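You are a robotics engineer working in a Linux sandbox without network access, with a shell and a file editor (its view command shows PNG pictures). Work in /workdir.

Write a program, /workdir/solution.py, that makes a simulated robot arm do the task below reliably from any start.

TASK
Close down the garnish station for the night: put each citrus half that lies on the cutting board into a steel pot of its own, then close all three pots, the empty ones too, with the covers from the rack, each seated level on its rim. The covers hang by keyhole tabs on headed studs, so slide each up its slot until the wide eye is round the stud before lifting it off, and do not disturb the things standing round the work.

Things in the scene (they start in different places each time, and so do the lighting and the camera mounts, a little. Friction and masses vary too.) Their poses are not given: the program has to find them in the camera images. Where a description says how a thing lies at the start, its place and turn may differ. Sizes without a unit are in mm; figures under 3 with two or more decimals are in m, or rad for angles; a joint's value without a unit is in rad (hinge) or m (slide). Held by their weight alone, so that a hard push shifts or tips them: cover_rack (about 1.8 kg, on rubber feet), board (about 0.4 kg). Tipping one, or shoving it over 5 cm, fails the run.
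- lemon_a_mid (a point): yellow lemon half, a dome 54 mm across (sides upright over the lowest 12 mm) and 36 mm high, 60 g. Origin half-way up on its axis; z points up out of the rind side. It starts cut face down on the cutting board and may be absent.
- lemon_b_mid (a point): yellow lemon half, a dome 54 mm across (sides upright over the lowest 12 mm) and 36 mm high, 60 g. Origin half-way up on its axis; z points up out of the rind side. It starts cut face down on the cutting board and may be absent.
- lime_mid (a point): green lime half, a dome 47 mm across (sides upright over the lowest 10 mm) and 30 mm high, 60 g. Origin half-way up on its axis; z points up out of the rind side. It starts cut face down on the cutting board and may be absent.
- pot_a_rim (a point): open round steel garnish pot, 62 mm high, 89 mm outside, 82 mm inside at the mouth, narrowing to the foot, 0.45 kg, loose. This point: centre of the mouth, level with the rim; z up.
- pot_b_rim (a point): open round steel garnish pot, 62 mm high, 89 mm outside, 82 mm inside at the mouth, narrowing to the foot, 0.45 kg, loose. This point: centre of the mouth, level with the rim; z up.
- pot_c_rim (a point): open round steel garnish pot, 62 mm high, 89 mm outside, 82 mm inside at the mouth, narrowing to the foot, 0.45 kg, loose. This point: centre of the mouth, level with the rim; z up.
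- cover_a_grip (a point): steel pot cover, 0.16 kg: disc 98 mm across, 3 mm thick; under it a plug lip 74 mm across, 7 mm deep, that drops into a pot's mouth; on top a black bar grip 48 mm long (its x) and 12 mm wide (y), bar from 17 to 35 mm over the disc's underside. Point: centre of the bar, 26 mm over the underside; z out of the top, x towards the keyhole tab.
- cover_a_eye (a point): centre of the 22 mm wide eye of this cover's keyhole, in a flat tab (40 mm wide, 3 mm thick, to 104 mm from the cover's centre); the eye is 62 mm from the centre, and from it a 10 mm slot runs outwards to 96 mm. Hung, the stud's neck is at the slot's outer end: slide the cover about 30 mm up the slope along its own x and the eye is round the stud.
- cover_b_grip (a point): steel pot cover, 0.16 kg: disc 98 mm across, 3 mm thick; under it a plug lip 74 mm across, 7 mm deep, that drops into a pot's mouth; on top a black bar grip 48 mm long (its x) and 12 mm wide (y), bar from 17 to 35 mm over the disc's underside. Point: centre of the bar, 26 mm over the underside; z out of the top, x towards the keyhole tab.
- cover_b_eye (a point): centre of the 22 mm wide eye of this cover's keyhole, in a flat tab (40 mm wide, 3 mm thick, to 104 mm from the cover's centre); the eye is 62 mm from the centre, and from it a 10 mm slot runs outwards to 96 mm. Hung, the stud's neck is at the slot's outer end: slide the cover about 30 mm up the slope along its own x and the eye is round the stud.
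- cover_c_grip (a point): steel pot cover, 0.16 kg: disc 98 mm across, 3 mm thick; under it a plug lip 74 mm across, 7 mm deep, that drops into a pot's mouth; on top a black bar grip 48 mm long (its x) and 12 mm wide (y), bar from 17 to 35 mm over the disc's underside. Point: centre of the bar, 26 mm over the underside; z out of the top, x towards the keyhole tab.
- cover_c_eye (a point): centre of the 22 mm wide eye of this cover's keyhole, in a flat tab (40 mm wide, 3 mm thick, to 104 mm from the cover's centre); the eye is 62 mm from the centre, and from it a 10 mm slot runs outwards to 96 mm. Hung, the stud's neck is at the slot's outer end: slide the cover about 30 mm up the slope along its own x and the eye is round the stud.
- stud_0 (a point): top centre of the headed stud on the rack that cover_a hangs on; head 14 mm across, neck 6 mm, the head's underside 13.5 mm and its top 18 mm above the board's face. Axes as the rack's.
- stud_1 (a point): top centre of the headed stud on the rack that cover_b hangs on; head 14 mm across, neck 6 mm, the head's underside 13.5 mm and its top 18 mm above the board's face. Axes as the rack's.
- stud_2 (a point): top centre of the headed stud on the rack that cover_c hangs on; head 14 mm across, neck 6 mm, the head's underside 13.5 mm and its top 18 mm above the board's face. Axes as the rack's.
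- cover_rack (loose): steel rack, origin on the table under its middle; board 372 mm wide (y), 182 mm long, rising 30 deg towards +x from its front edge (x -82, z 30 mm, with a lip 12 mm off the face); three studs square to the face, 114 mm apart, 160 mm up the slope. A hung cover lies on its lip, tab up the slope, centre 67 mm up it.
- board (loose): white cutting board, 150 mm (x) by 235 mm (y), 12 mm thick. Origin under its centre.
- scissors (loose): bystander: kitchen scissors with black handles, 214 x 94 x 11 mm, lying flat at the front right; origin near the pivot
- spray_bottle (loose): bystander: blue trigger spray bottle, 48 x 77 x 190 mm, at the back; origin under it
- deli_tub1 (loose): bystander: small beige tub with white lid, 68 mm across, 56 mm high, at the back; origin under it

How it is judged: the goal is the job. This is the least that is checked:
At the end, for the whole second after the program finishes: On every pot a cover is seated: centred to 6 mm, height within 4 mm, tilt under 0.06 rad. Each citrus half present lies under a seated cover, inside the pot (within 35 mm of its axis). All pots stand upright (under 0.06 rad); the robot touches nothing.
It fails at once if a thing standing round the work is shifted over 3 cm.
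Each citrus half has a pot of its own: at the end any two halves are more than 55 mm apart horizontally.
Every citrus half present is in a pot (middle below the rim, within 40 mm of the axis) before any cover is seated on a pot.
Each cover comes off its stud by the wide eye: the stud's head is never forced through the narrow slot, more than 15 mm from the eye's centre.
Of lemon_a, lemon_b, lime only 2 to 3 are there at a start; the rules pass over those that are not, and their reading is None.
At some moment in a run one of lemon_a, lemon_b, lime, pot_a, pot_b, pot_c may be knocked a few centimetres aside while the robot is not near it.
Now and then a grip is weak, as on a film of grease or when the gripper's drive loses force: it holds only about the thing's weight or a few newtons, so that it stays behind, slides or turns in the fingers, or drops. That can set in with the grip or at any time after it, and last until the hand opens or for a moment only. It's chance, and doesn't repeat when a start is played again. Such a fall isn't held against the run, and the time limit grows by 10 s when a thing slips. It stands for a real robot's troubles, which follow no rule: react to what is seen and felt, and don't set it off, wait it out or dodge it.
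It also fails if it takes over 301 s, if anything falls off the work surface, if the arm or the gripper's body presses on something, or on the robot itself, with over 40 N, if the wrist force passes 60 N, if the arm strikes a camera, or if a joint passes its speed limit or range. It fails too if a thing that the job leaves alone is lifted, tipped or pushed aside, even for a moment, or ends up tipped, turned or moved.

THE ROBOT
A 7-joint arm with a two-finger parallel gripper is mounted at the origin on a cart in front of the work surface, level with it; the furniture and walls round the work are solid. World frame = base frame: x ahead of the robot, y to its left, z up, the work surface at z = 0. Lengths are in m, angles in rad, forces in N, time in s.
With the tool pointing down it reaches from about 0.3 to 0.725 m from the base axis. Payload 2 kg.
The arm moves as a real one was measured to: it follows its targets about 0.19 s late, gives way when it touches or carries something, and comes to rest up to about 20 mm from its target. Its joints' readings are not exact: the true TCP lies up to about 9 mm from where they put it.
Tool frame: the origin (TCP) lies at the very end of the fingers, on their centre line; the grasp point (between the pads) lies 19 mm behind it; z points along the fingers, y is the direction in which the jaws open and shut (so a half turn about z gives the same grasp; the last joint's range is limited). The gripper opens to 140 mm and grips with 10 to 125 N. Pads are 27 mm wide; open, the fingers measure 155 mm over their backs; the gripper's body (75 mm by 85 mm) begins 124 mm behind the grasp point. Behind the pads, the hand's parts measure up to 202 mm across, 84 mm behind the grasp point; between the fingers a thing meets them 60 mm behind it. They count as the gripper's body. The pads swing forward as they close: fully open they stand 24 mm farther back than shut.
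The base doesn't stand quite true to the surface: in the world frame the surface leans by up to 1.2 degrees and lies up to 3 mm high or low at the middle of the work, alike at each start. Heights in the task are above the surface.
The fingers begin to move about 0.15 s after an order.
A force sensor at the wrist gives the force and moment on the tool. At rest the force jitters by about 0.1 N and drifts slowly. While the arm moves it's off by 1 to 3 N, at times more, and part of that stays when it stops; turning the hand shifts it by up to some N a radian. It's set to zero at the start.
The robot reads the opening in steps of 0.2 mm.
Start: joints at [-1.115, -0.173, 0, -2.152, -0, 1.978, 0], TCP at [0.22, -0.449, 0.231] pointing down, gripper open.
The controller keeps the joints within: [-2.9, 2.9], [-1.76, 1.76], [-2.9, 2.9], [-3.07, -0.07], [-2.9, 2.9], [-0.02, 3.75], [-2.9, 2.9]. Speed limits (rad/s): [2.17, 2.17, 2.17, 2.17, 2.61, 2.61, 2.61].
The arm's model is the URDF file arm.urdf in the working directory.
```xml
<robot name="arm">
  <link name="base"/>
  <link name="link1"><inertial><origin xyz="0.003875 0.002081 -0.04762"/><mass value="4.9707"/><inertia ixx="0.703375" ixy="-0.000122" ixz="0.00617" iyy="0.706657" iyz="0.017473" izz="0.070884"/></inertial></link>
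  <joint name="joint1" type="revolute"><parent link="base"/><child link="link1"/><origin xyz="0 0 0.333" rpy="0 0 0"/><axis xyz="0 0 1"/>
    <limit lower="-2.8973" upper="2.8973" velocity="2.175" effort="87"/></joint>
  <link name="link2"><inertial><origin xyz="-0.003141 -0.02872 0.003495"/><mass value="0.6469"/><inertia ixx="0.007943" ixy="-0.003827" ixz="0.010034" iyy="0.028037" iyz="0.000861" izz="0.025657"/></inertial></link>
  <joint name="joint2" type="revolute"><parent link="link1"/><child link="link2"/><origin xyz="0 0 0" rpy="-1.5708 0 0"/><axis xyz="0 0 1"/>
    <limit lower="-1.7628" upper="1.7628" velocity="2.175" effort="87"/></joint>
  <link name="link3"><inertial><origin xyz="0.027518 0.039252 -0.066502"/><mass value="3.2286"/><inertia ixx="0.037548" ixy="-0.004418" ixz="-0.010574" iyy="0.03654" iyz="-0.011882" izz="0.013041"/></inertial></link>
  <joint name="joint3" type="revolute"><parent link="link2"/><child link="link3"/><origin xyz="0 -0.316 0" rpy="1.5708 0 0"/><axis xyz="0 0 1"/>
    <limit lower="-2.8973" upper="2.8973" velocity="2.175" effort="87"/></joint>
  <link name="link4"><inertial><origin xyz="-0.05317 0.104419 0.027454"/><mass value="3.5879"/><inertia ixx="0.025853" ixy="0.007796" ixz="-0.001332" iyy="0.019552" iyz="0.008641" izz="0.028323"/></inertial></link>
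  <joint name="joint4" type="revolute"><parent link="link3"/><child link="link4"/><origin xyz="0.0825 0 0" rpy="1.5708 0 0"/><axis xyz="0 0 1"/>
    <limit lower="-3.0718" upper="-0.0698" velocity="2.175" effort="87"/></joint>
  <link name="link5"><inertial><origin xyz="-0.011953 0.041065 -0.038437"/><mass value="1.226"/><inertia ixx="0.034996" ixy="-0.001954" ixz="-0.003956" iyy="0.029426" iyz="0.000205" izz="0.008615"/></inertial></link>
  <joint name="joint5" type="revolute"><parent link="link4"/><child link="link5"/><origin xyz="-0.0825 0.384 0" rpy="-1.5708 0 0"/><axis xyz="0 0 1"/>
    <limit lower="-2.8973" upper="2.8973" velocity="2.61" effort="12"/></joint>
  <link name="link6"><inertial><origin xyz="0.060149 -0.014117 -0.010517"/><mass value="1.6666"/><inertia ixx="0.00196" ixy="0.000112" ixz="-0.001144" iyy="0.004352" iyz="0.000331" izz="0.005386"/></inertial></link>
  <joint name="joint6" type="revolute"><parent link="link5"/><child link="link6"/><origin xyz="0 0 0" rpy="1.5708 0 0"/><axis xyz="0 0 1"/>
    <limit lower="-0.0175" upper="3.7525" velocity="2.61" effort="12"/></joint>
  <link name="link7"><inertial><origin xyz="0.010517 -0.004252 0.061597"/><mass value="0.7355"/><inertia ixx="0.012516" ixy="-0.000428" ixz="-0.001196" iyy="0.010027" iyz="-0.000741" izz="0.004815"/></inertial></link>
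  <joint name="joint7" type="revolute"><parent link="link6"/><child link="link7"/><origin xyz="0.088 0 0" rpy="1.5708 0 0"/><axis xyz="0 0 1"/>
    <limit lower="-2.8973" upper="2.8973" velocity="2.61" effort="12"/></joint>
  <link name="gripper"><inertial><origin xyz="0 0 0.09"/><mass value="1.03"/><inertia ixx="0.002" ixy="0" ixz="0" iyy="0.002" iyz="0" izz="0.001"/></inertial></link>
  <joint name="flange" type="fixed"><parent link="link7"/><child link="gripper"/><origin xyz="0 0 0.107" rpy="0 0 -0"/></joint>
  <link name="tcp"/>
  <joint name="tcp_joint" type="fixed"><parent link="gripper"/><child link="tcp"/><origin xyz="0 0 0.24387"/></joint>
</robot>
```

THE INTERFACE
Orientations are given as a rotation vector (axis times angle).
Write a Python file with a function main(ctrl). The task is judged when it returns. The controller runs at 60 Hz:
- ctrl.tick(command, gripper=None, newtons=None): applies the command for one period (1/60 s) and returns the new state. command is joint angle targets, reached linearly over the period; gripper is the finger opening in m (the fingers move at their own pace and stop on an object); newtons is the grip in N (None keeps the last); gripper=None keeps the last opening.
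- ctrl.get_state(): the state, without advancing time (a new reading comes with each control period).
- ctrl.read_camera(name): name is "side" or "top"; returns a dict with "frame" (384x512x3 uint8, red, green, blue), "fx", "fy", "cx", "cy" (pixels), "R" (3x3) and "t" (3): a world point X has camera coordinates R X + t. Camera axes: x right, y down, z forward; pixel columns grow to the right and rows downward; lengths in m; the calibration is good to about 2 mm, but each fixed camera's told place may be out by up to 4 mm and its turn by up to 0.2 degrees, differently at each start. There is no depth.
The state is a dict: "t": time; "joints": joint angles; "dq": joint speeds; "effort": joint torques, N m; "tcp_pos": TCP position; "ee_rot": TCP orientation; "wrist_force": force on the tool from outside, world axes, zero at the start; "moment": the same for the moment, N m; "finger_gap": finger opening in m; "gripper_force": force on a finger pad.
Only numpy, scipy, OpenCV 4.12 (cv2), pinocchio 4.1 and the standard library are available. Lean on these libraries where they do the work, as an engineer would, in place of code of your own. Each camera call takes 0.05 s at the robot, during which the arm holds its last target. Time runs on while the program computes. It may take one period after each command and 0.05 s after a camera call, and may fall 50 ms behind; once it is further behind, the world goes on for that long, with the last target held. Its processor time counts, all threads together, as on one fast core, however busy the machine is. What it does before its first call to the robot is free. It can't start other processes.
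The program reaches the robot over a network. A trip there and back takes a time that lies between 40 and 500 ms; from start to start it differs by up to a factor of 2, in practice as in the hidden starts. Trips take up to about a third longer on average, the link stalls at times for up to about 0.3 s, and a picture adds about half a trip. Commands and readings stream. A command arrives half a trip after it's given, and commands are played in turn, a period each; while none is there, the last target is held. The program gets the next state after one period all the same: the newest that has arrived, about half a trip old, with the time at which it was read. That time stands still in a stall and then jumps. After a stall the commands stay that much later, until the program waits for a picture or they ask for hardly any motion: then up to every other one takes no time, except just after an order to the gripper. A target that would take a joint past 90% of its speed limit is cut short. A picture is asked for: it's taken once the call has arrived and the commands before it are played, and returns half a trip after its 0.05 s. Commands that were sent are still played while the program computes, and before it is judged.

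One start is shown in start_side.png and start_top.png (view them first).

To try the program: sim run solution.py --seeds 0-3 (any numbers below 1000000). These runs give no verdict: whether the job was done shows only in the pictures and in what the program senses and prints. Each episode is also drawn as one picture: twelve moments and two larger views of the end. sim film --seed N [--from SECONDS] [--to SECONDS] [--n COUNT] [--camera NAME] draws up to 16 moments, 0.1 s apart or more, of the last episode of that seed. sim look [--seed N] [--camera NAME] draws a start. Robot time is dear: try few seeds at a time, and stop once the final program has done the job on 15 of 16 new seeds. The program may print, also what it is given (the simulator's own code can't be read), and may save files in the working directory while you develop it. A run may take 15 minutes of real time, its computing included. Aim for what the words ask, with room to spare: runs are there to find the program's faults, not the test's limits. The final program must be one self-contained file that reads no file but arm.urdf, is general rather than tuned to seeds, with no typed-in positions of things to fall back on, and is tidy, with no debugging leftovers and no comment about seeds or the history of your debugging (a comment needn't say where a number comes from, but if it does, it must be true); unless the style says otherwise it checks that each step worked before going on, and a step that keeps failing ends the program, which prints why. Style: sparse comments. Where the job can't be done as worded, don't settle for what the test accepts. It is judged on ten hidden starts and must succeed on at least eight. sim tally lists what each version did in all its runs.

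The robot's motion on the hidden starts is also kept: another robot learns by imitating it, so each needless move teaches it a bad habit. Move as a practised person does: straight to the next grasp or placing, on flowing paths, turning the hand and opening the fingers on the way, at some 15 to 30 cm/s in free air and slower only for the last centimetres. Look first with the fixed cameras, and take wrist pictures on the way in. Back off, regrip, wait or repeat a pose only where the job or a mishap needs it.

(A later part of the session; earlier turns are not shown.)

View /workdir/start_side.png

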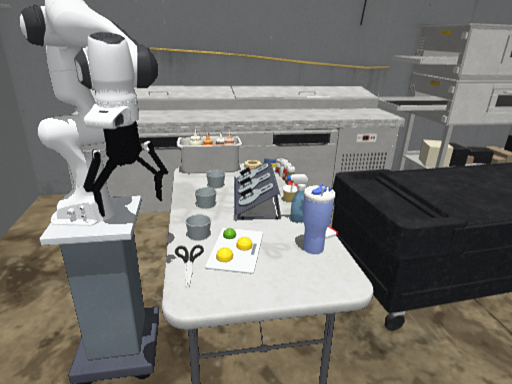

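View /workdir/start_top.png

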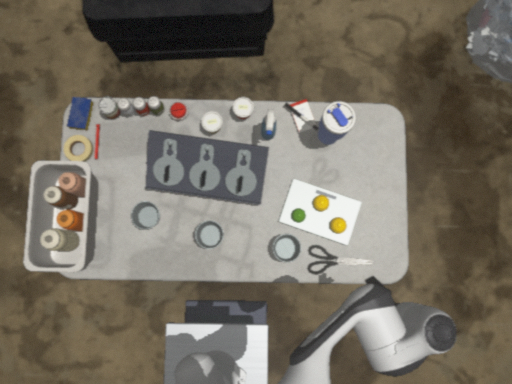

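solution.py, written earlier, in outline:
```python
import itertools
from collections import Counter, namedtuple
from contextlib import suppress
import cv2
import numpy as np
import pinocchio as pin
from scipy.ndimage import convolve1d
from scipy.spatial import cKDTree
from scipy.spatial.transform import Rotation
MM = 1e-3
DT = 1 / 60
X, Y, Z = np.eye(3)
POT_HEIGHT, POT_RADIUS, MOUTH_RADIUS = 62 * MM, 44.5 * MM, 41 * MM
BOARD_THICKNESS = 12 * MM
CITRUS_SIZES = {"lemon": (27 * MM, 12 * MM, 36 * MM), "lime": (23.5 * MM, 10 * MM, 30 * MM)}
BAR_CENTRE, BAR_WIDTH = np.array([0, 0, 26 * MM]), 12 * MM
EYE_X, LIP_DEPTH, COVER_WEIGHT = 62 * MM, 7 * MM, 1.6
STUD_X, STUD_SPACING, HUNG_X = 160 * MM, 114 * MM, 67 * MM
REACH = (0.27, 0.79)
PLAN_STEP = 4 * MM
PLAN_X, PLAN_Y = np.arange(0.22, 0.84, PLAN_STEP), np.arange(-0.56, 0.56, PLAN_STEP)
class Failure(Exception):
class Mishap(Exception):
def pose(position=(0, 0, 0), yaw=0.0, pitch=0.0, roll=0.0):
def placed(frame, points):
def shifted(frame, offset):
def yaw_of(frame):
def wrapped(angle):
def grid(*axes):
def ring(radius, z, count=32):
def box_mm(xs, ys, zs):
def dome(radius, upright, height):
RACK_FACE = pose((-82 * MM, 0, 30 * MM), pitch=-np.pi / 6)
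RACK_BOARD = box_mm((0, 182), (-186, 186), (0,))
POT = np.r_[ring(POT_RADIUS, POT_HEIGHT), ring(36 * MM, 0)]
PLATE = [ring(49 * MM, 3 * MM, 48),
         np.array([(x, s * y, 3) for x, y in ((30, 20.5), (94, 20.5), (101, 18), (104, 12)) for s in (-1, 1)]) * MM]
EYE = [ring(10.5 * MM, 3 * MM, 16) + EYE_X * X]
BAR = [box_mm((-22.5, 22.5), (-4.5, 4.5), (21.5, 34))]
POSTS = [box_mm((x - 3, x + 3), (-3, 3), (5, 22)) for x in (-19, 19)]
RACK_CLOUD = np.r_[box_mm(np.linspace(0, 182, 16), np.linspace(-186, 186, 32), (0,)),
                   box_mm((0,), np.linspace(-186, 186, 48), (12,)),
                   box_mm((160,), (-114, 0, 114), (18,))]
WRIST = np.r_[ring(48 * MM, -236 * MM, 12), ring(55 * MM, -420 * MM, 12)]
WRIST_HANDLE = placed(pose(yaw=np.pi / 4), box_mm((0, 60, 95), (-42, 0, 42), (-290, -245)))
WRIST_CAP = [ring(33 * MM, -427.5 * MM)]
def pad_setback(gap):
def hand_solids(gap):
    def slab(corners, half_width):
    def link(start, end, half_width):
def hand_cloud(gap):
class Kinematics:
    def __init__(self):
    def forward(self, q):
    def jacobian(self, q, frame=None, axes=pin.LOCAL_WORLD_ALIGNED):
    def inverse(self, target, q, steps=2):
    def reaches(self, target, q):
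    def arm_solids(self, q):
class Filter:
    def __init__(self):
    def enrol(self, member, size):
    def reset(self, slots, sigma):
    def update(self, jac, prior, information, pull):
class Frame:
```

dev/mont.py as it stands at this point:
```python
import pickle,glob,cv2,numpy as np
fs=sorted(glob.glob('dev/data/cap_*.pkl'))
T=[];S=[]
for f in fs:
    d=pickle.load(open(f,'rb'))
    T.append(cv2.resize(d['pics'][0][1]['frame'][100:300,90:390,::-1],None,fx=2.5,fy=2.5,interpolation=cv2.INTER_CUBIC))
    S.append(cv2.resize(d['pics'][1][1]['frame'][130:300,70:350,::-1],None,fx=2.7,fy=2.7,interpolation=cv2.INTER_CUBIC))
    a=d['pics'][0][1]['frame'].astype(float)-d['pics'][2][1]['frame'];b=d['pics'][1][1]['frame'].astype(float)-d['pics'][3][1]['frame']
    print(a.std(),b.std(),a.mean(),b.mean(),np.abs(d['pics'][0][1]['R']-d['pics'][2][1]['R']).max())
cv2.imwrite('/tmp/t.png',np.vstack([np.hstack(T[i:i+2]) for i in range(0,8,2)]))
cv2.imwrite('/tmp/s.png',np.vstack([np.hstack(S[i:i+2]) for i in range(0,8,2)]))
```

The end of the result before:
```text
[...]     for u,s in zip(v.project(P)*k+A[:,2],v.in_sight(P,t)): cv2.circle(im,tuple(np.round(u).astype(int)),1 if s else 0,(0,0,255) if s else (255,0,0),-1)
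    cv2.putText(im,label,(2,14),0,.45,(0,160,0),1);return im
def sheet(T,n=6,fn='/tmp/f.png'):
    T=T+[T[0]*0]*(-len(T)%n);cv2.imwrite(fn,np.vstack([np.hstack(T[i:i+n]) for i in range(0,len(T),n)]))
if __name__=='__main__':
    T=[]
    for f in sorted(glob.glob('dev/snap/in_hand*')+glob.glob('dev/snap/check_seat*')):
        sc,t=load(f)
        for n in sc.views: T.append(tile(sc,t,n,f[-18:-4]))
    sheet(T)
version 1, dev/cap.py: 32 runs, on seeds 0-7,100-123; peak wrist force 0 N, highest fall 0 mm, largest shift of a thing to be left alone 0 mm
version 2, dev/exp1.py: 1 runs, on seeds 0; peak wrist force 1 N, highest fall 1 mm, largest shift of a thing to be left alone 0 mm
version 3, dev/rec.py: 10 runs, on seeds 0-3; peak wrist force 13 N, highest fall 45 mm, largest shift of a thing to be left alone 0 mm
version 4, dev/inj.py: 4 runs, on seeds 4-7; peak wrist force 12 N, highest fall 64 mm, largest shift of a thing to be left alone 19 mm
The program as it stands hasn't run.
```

```bash
cd /workdir && sed -n 1575,1660p solution.py; cat > dev/sv.py <<'E'
import sys,glob,pickle,time;sys.path.insert(0,'/workdir')
from solution import *
np.set_printoptions(precision=2,suppress=True,linewidth=190)
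def draw(sc,name,box,s):
    v=sc.views[name];x0,y0,x1,y1=box
    im=cv2.resize(v.rgb[y0:y1,x0:x1,::-1].astype(np.uint8),None,fx=s,fy=s,interpolation=cv2.INTER_CUBIC)
    for t in (*sc.pots,*sc.citrus,*sc.covers):
        o=t.outline(v,t.pose);P=placed(t.pose,o.points);P=P[v.in_sight(P,t)]
        for u in (v.project(P)-(x0,y0)+.5)*s-.5: cv2.circle(im,tuple(np.round(u).astype(int)),0,(0,0,255),-1)
    if sc.bystanders is not None:
      for u in (v.project(sc.scissors)-(x0,y0)+.5)*s-.5: cv2.circle(im,tuple(np.round(u).astype(int)),0,(0,255,0),-1)
    return im
T=[]
for i,f in enumerate(sorted(glob.glob('dev/data/cap_*.pkl'))):
    d=pickle.load(open(f,'rb'));t0=time.process_time();sc=Scene(Kinematics())
    try:
        sc.see(dict(d['pics'][:2]),d['s']['joints'],d['s']['finger_gap']);sc.survey()
    except Mishap as e: print('FAIL',e)
    print(i,round(time.process_time()-t0,2),np.array([sc.support(t) for t in (*sc.covers,*sc.pots,*sc.citrus)]),[h.kind for h in sc.citrus],np.array([p.position[:2] for p in sc.pots]).ravel(),round(yaw_of(sc.rack.pose),2))
    T.append(draw(sc,'top',(110,100,390,280),1.7))
cv2.imwrite('/tmp/t.png',np.vstack([np.hstack(T[i:i+4]) for i in range(8,32,4)]))
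E
python dev/sv.py
```

View /tmp/t.png

```text

        def seated(yaw):
            return pot.pose * pose(POT_HEIGHT * Z, yaw)

        def merit(yaw):
            room = clearance(obstacles, cloud, [seated(yaw)], 0.014)
            return clearance(border, cover.cloud, [seated(yaw)], room) - 0.003 * abs(yaw - now)

        for yaw in sorted(now + np.radians(np.arange(-180, 180, 10)), key=merit, reverse=True):
            if self.arm.reaches(seated(yaw) * cover.local.inverse()):
                return yaw
        raise Failure("a pot stands where no cover can be set on it")

    def has_sagged(self, cover, suspected):
        """Take over a slip of the cover in the fingers. Shadows can mimic one, so it must be plain."""
        found, gain = self.scene.in_hand_pose(cover)
        ends = np.array([BAR_CENTRE, 50 * MM * X, -50 * MM * X])
        size = np.linalg.norm(placed(found, ends) - placed(cover.local, ends), axis=1).max()
        if size < 4.5 * MM or gain < (0.08 if suspected else 0.22):
            return False
        cover.local = found
        return True

    def lower_cover(self, cover, pot, over):
        """Press the cover lightly onto the pot; returns what went wrong, if anything."""
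        arm, scene = self.arm, self.scene
        if self.has_sagged(cover, self.grip_faltered or self.setbacks[cover, pot]):
            print(f"{arm.state['t']:.1f} s: the cover has shifted in the fingers")
            arm.move(Leg(over(HOVER), 0.08), blend=0.35, watch=self.check_load)
            arm.settle()
        hanging = arm.force[2]

        def rise():
            scene.hand.readings = arm.readings
            return pot.pose.actInv(cover.position)[2] - POT_HEIGHT

        arm.move(Leg(over(12 * MM), 0.08), Leg(over(-6 * MM), 0.04), blend=0.3, limit=PRESS)
        arm.settle()
        print('  lowered', round(arm.state['t'],1), round(rise()*1e3,1), round(arm.force[2]-hanging,1), np.round(pot.pose.actInv(cover.position)*1e3,1))
        if 3 * MM < rise() < 10 * MM and self.setbacks[cover, pot]:
            self.circle_in(over, rise)
        resting = arm.force[2] - hanging > 0.8 and (rise() > -4.5 * MM or not arm.gripping)
        if resting and rise() < 3 * MM:
            return None
        self.check_load()
        self.setbacks[cover, pot] += 1
        self.way_out = [Leg(shifted(arm.tool, HOVER * Z), BRISK)]
        return "the cover did not seat"

    def circle_in(self, over, rise):
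        """Rub the cover round on the rim in a widening spiral until its lip drops in."""
        def watch(_):
            if rise() < 2.5 * MM:
                raise Mishap("seated")

        angles = np.arange(1, 21) * np.pi / 4
        legs = [Leg(shifted(over(-2 * MM), (3 + 0.5 * a) * MM * np.array([np.cos(a), np.sin(a), 0])), 0.03)
                for a in angles]
        with suppress(Mishap):
            self.arm.move(*legs, blend=0.3, watch=watch)
        self.arm.move(Leg(shifted(self.arm.tool, -6 * MM * Z), SLOW), blend=0.3)
        self.arm.settle()

    def all_seated(self):
        """Withdraw and check the covers with both cameras; any that is not seated is freed."""
        scene = self.scene
        self.step_aside(np.vstack([placed(cover.pose, PLATE[0]) for cover in scene.covers]), lambda: True)
        for cover in scene.covers:
            if scene.check_seat(cover):
                scene.seat(cover, cover.pot)
            else:
                self.note(cover, "a cover is not seated")
                scene.lose(cover)
        return not scene.lost


def main(ctrl):
    try:
        Job(ctrl).run()
        print("Done: the citrus is in the pots and all three covers are seated.")
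    except (Failure, Mishap) as reason:
        print(f"Stopped: {reason}.")
0 0.26 [0.82 0.78 0.79 0.68 0.57 0.58 1.   1.   1.  ] ['lime', 'lemon', 'lemon'] [ 0.41 -0.13  0.44  0.21  0.43  0.05] 0.01
1 0.16 [0.82 0.8  0.82 0.69 0.62 0.52 1.   0.93 1.  ] ['lemon', 'lemon', 'lime'] [ 0.43 -0.14  0.45  0.06  0.41  0.31] 0.11
2 0.16 [0.81 0.81 0.8  0.77 0.66 0.63 1.   1.  ] ['lemon', 'lemon'] [ 0.42 -0.1   0.41  0.1   0.37  0.26] -0.06
3 0.16 [0.81 0.81 0.81 0.7  0.7  0.65 1.   1.   1.  ] ['lime', 'lemon', 'lemon'] [ 0.46  0.06  0.46 -0.07  0.53  0.28] -0.29
4 0.16 [0.84 0.83 0.83 0.78 0.61 0.64 1.   1.  ] ['lemon', 'lime'] [ 0.42 -0.17  0.47  0.16  0.48  0.04] 0.03
5 0.16 [0.83 0.83 0.81 0.77 0.7  0.64 1.   1.  ] ['lemon', 'lime'] [ 0.44 -0.19  0.44  0.01  0.44  0.2 ] 0.06
6 0.16 [0.83 0.79 0.84 0.69 0.62 0.58 1.   1.   1.  ] ['lemon', 'lemon', 'lime'] [ 0.47 -0.04  0.46  0.13  0.5   0.31] -0.05
7 0.16 [0.81 0.81 0.77 0.81 0.78 0.64 1.   1.   1.  ] ['lemon', 'lemon', 'lime'] [ 0.41 -0.16  0.44 -0.01  0.41  0.26] -0.06
8 0.16 [0.78 0.76 0.76 0.7  0.61 0.55 0.99 0.96 1.  ] ['lemon', 'lime', 'lemon'] [ 0.38 -0.21  0.45  0.11  0.37  0.25] 0.02
9 0.16 [0.85 0.82 0.82 0.76 0.61 0.52 1.   1.  ] ['lemon', 'lime'] [ 0.44 -0.14  0.47  0.11  0.42  0.3 ] 0.02
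10 0.16 [0.86 0.84 0.85 0.71 0.71 0.67 1.   1.  ] ['lime', 'lemon'] [ 0.44 -0.21  0.43  0.18  0.51  0.27] 0.05
11 0.16 [0.78 0.77 0.78 0.75 0.63 0.59 1.   0.99 1.  ] ['lemon', 'lime', 'lemon'] [ 0.42 -0.06  0.43  0.11  0.46  0.28] -0.06
12 0.17 [0.8  0.78 0.8  0.67 0.62 0.56 1.   1.  ] ['lemon', 'lemon'] [ 0.43 -0.07  0.47  0.12  0.37  0.21] -0.2
13 0.17 [0.77 0.81 0.84 0.54 0.5  0.39 1.   1.  ] ['lemon', 'lime'] [ 0.47 -0.15  0.44 -0.02  0.45  0.19] 0.01
14 0.17 [0.81 0.78 0.78 0.82 0.68 0.65 1.   1.   1.  ] ['lemon', 'lime', 'lemon'] [ 0.46 -0.09  0.44  0.04  0.44  0.18] 0.02
15 0.16 [0.84 0.84 0.83 0.78 0.65 0.67 1.   1.  ] ['lime', 'lemon'] [ 0.44 -0.1   0.43  0.07  0.38  0.21] 0.08
16 0.16 [0.83 0.79 0.81 0.78 0.65 0.65 1.   1.   1.  ] ['lime', 'lemon', 'lemon'] [ 0.4  -0.19  0.46  0.05  0.42  0.2 ] -0.04
17 0.16 [0.85 0.83 0.8  0.81 0.79 0.66 0.95 1.  ] ['lemon', 'lemon'] [ 0.39 -0.17  0.43 -0.04  0.37  0.27] -0.04
18 0.16 [0.83 0.8  0.83 0.54 0.51 0.49 1.   1.  ] ['lemon', 'lemon'] [ 0.42  0.08  0.39 -0.24  0.38  0.28] 0.06
19 0.17 [0.85 0.78 0.8  0.56 0.44 0.3  0.99 0.99] ['lime', 'lemon'] [ 0.43  0.05  0.44 -0.13  0.5   0.21] 0.03
20 0.17 [0.82 0.8  0.82 0.7  0.56 0.55 1.   1.  ] ['lemon', 'lemon'] [ 0.44 -0.14  0.38  0.28  0.41  0.14] -0.12
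21 0.17 [0.87 0.84 0.82 0.83 0.77 0.64 1.   1.   1.  ] ['lemon', 'lime', 'lemon'] [ 0.43 -0.08  0.38 -0.21  0.37  0.24] 0.12
22 0.16 [0.84 0.83 0.77 0.76 0.67 0.66 0.99 1.  ] ['lime', 'lemon'] [ 0.45 -0.11  0.45  0.08  0.35  0.27] 0.2
23 0.17 [0.81 0.82 0.81 0.83 0.65 0.65 1.   1.  ] ['lemon', 'lemon'] [ 0.45 -0.1   0.45  0.13  0.44  0.27] -0.06
24 0.17 [0.83 0.83 0.84 0.72 0.72 0.59 1.   0.99] ['lemon', 'lemon'] [ 0.4  -0.25  0.43 -0.01  0.37  0.22] 0.25
FAIL the rack with its three covers was not found
25 0.04 [0.03 0.03 0.02] [] [] -0.6
26 0.16 [0.83 0.81 0.81 0.77 0.75 0.67 1.   1.  ] ['lime', 'lemon'] [ 0.44 -0.03  0.4  -0.22  0.45  0.18] 0.0
27 0.16 [0.85 0.79 0.8  0.74 0.7  0.64 1.   1.  ] ['lemon', 'lime'] [ 0.42 -0.21  0.46 -0.03  0.46  0.12] 0.02
28 0.16 [0.85 0.87 0.86 0.76 0.68 0.61 1.   1.  ] ['lemon', 'lime'] [ 0.4  -0.18  0.42  0.01  0.41  0.21] 0.14
29 0.16 [0.8  0.8  0.77 0.62 0.57 0.53 1.   1.   1.  ] ['lemon', 'lemon', 'lime'] [ 0.44 -0.1   0.43  0.09  0.44  0.21] -0.01
30 0.15 [0.82 0.78 0.81 0.78 0.68 0.66 1.   0.92 1.  ] ['lemon', 'lime', 'lemon'] [ 0.45 -0.12  0.45  0.09  0.39  0.28] 0.03
31 0.15 [0.86 0.82 0.82 0.55 0.29 0.26 1.   1.  ] ['lemon', 'lemon'] [ 0.44 -0.12  0.6   0.49  0.35 -0.28] 0.12
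```

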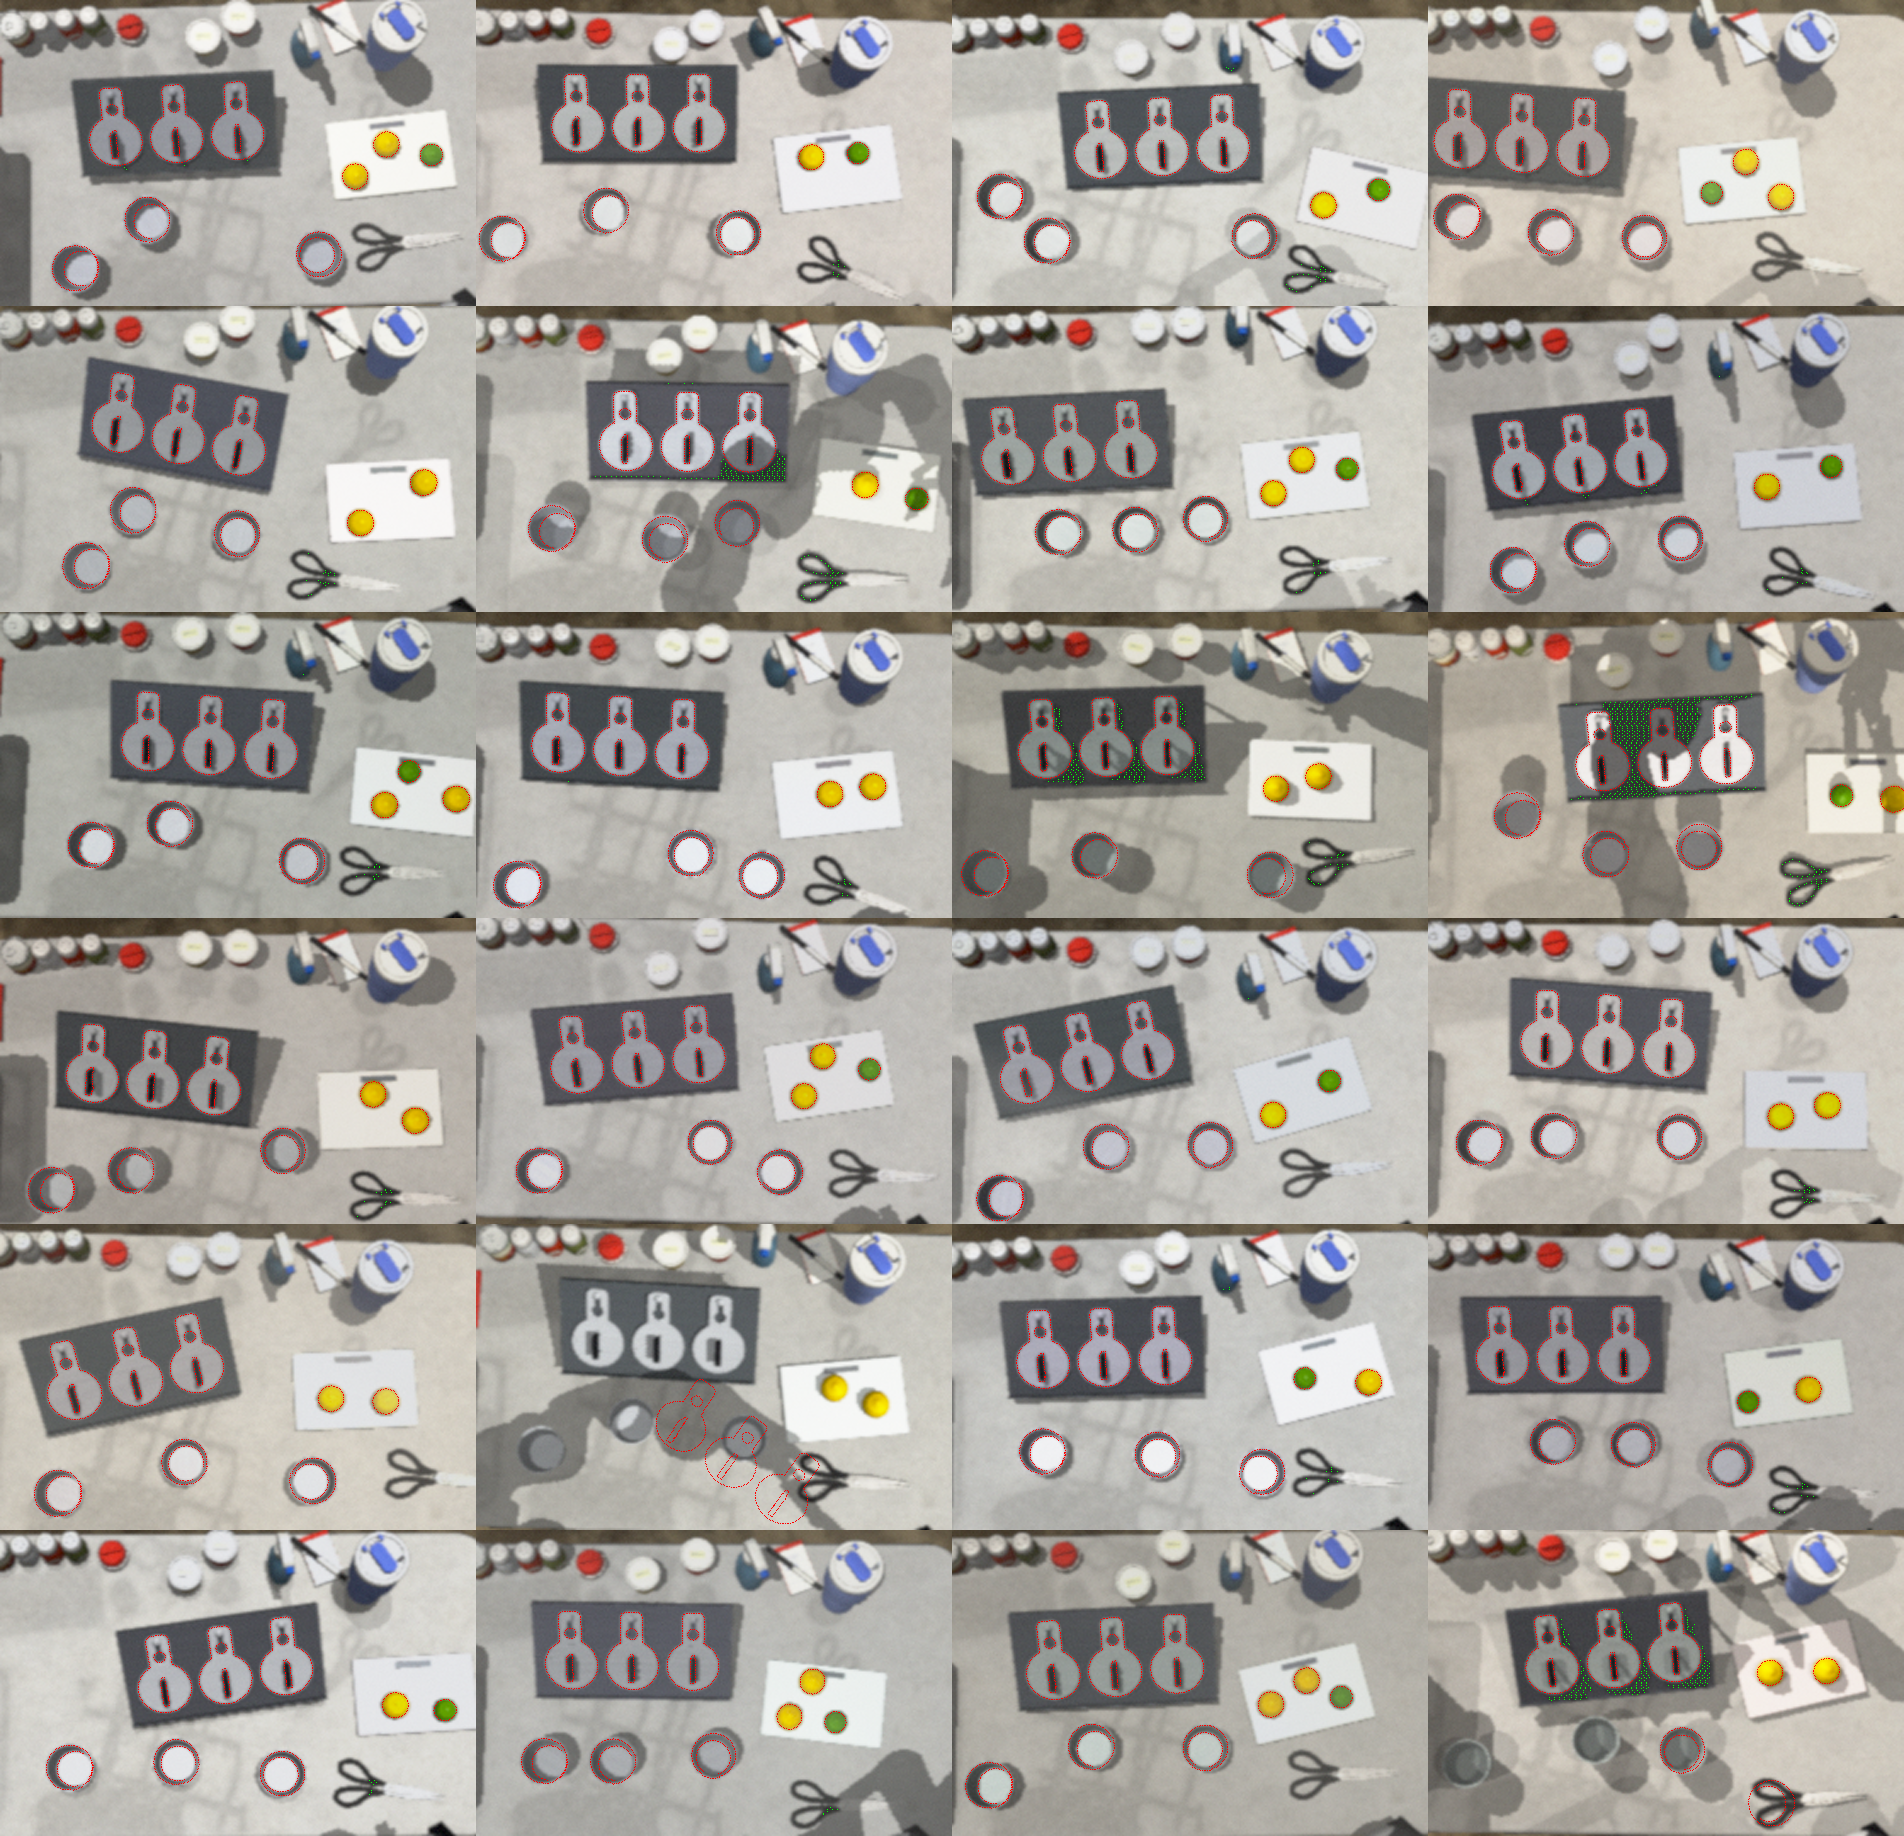

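```bash
cd /workdir && cat > dev/raw.py <<'E'
import sys,glob,pickle,cv2,numpy as np
F=sorted(glob.glob('dev/data/cap_*.pkl'));R=[]
for i in map(int,sys.argv[1:]):
    d=dict(pickle.load(open(F[i],'rb'))['pics'][:2])
    a=cv2.resize(d['top']['frame'][130:280,90:330,::-1],None,fx=4,fy=4,interpolation=cv2.INTER_CUBIC)
    b=cv2.resize(d['side']['frame'][130:280,80:320,::-1],None,fx=4,fy=4,interpolation=cv2.INTER_CUBIC)
    R.append(np.hstack([a,b]))
cv2.imwrite('/tmp/t.png',np.vstack(R))
E
python dev/raw.py 19 25 31; cp /tmp/t.png /tmp/t1.png; python dev/raw.py 13 18 20
```

View /tmp/t1.png

View /tmp/t.png

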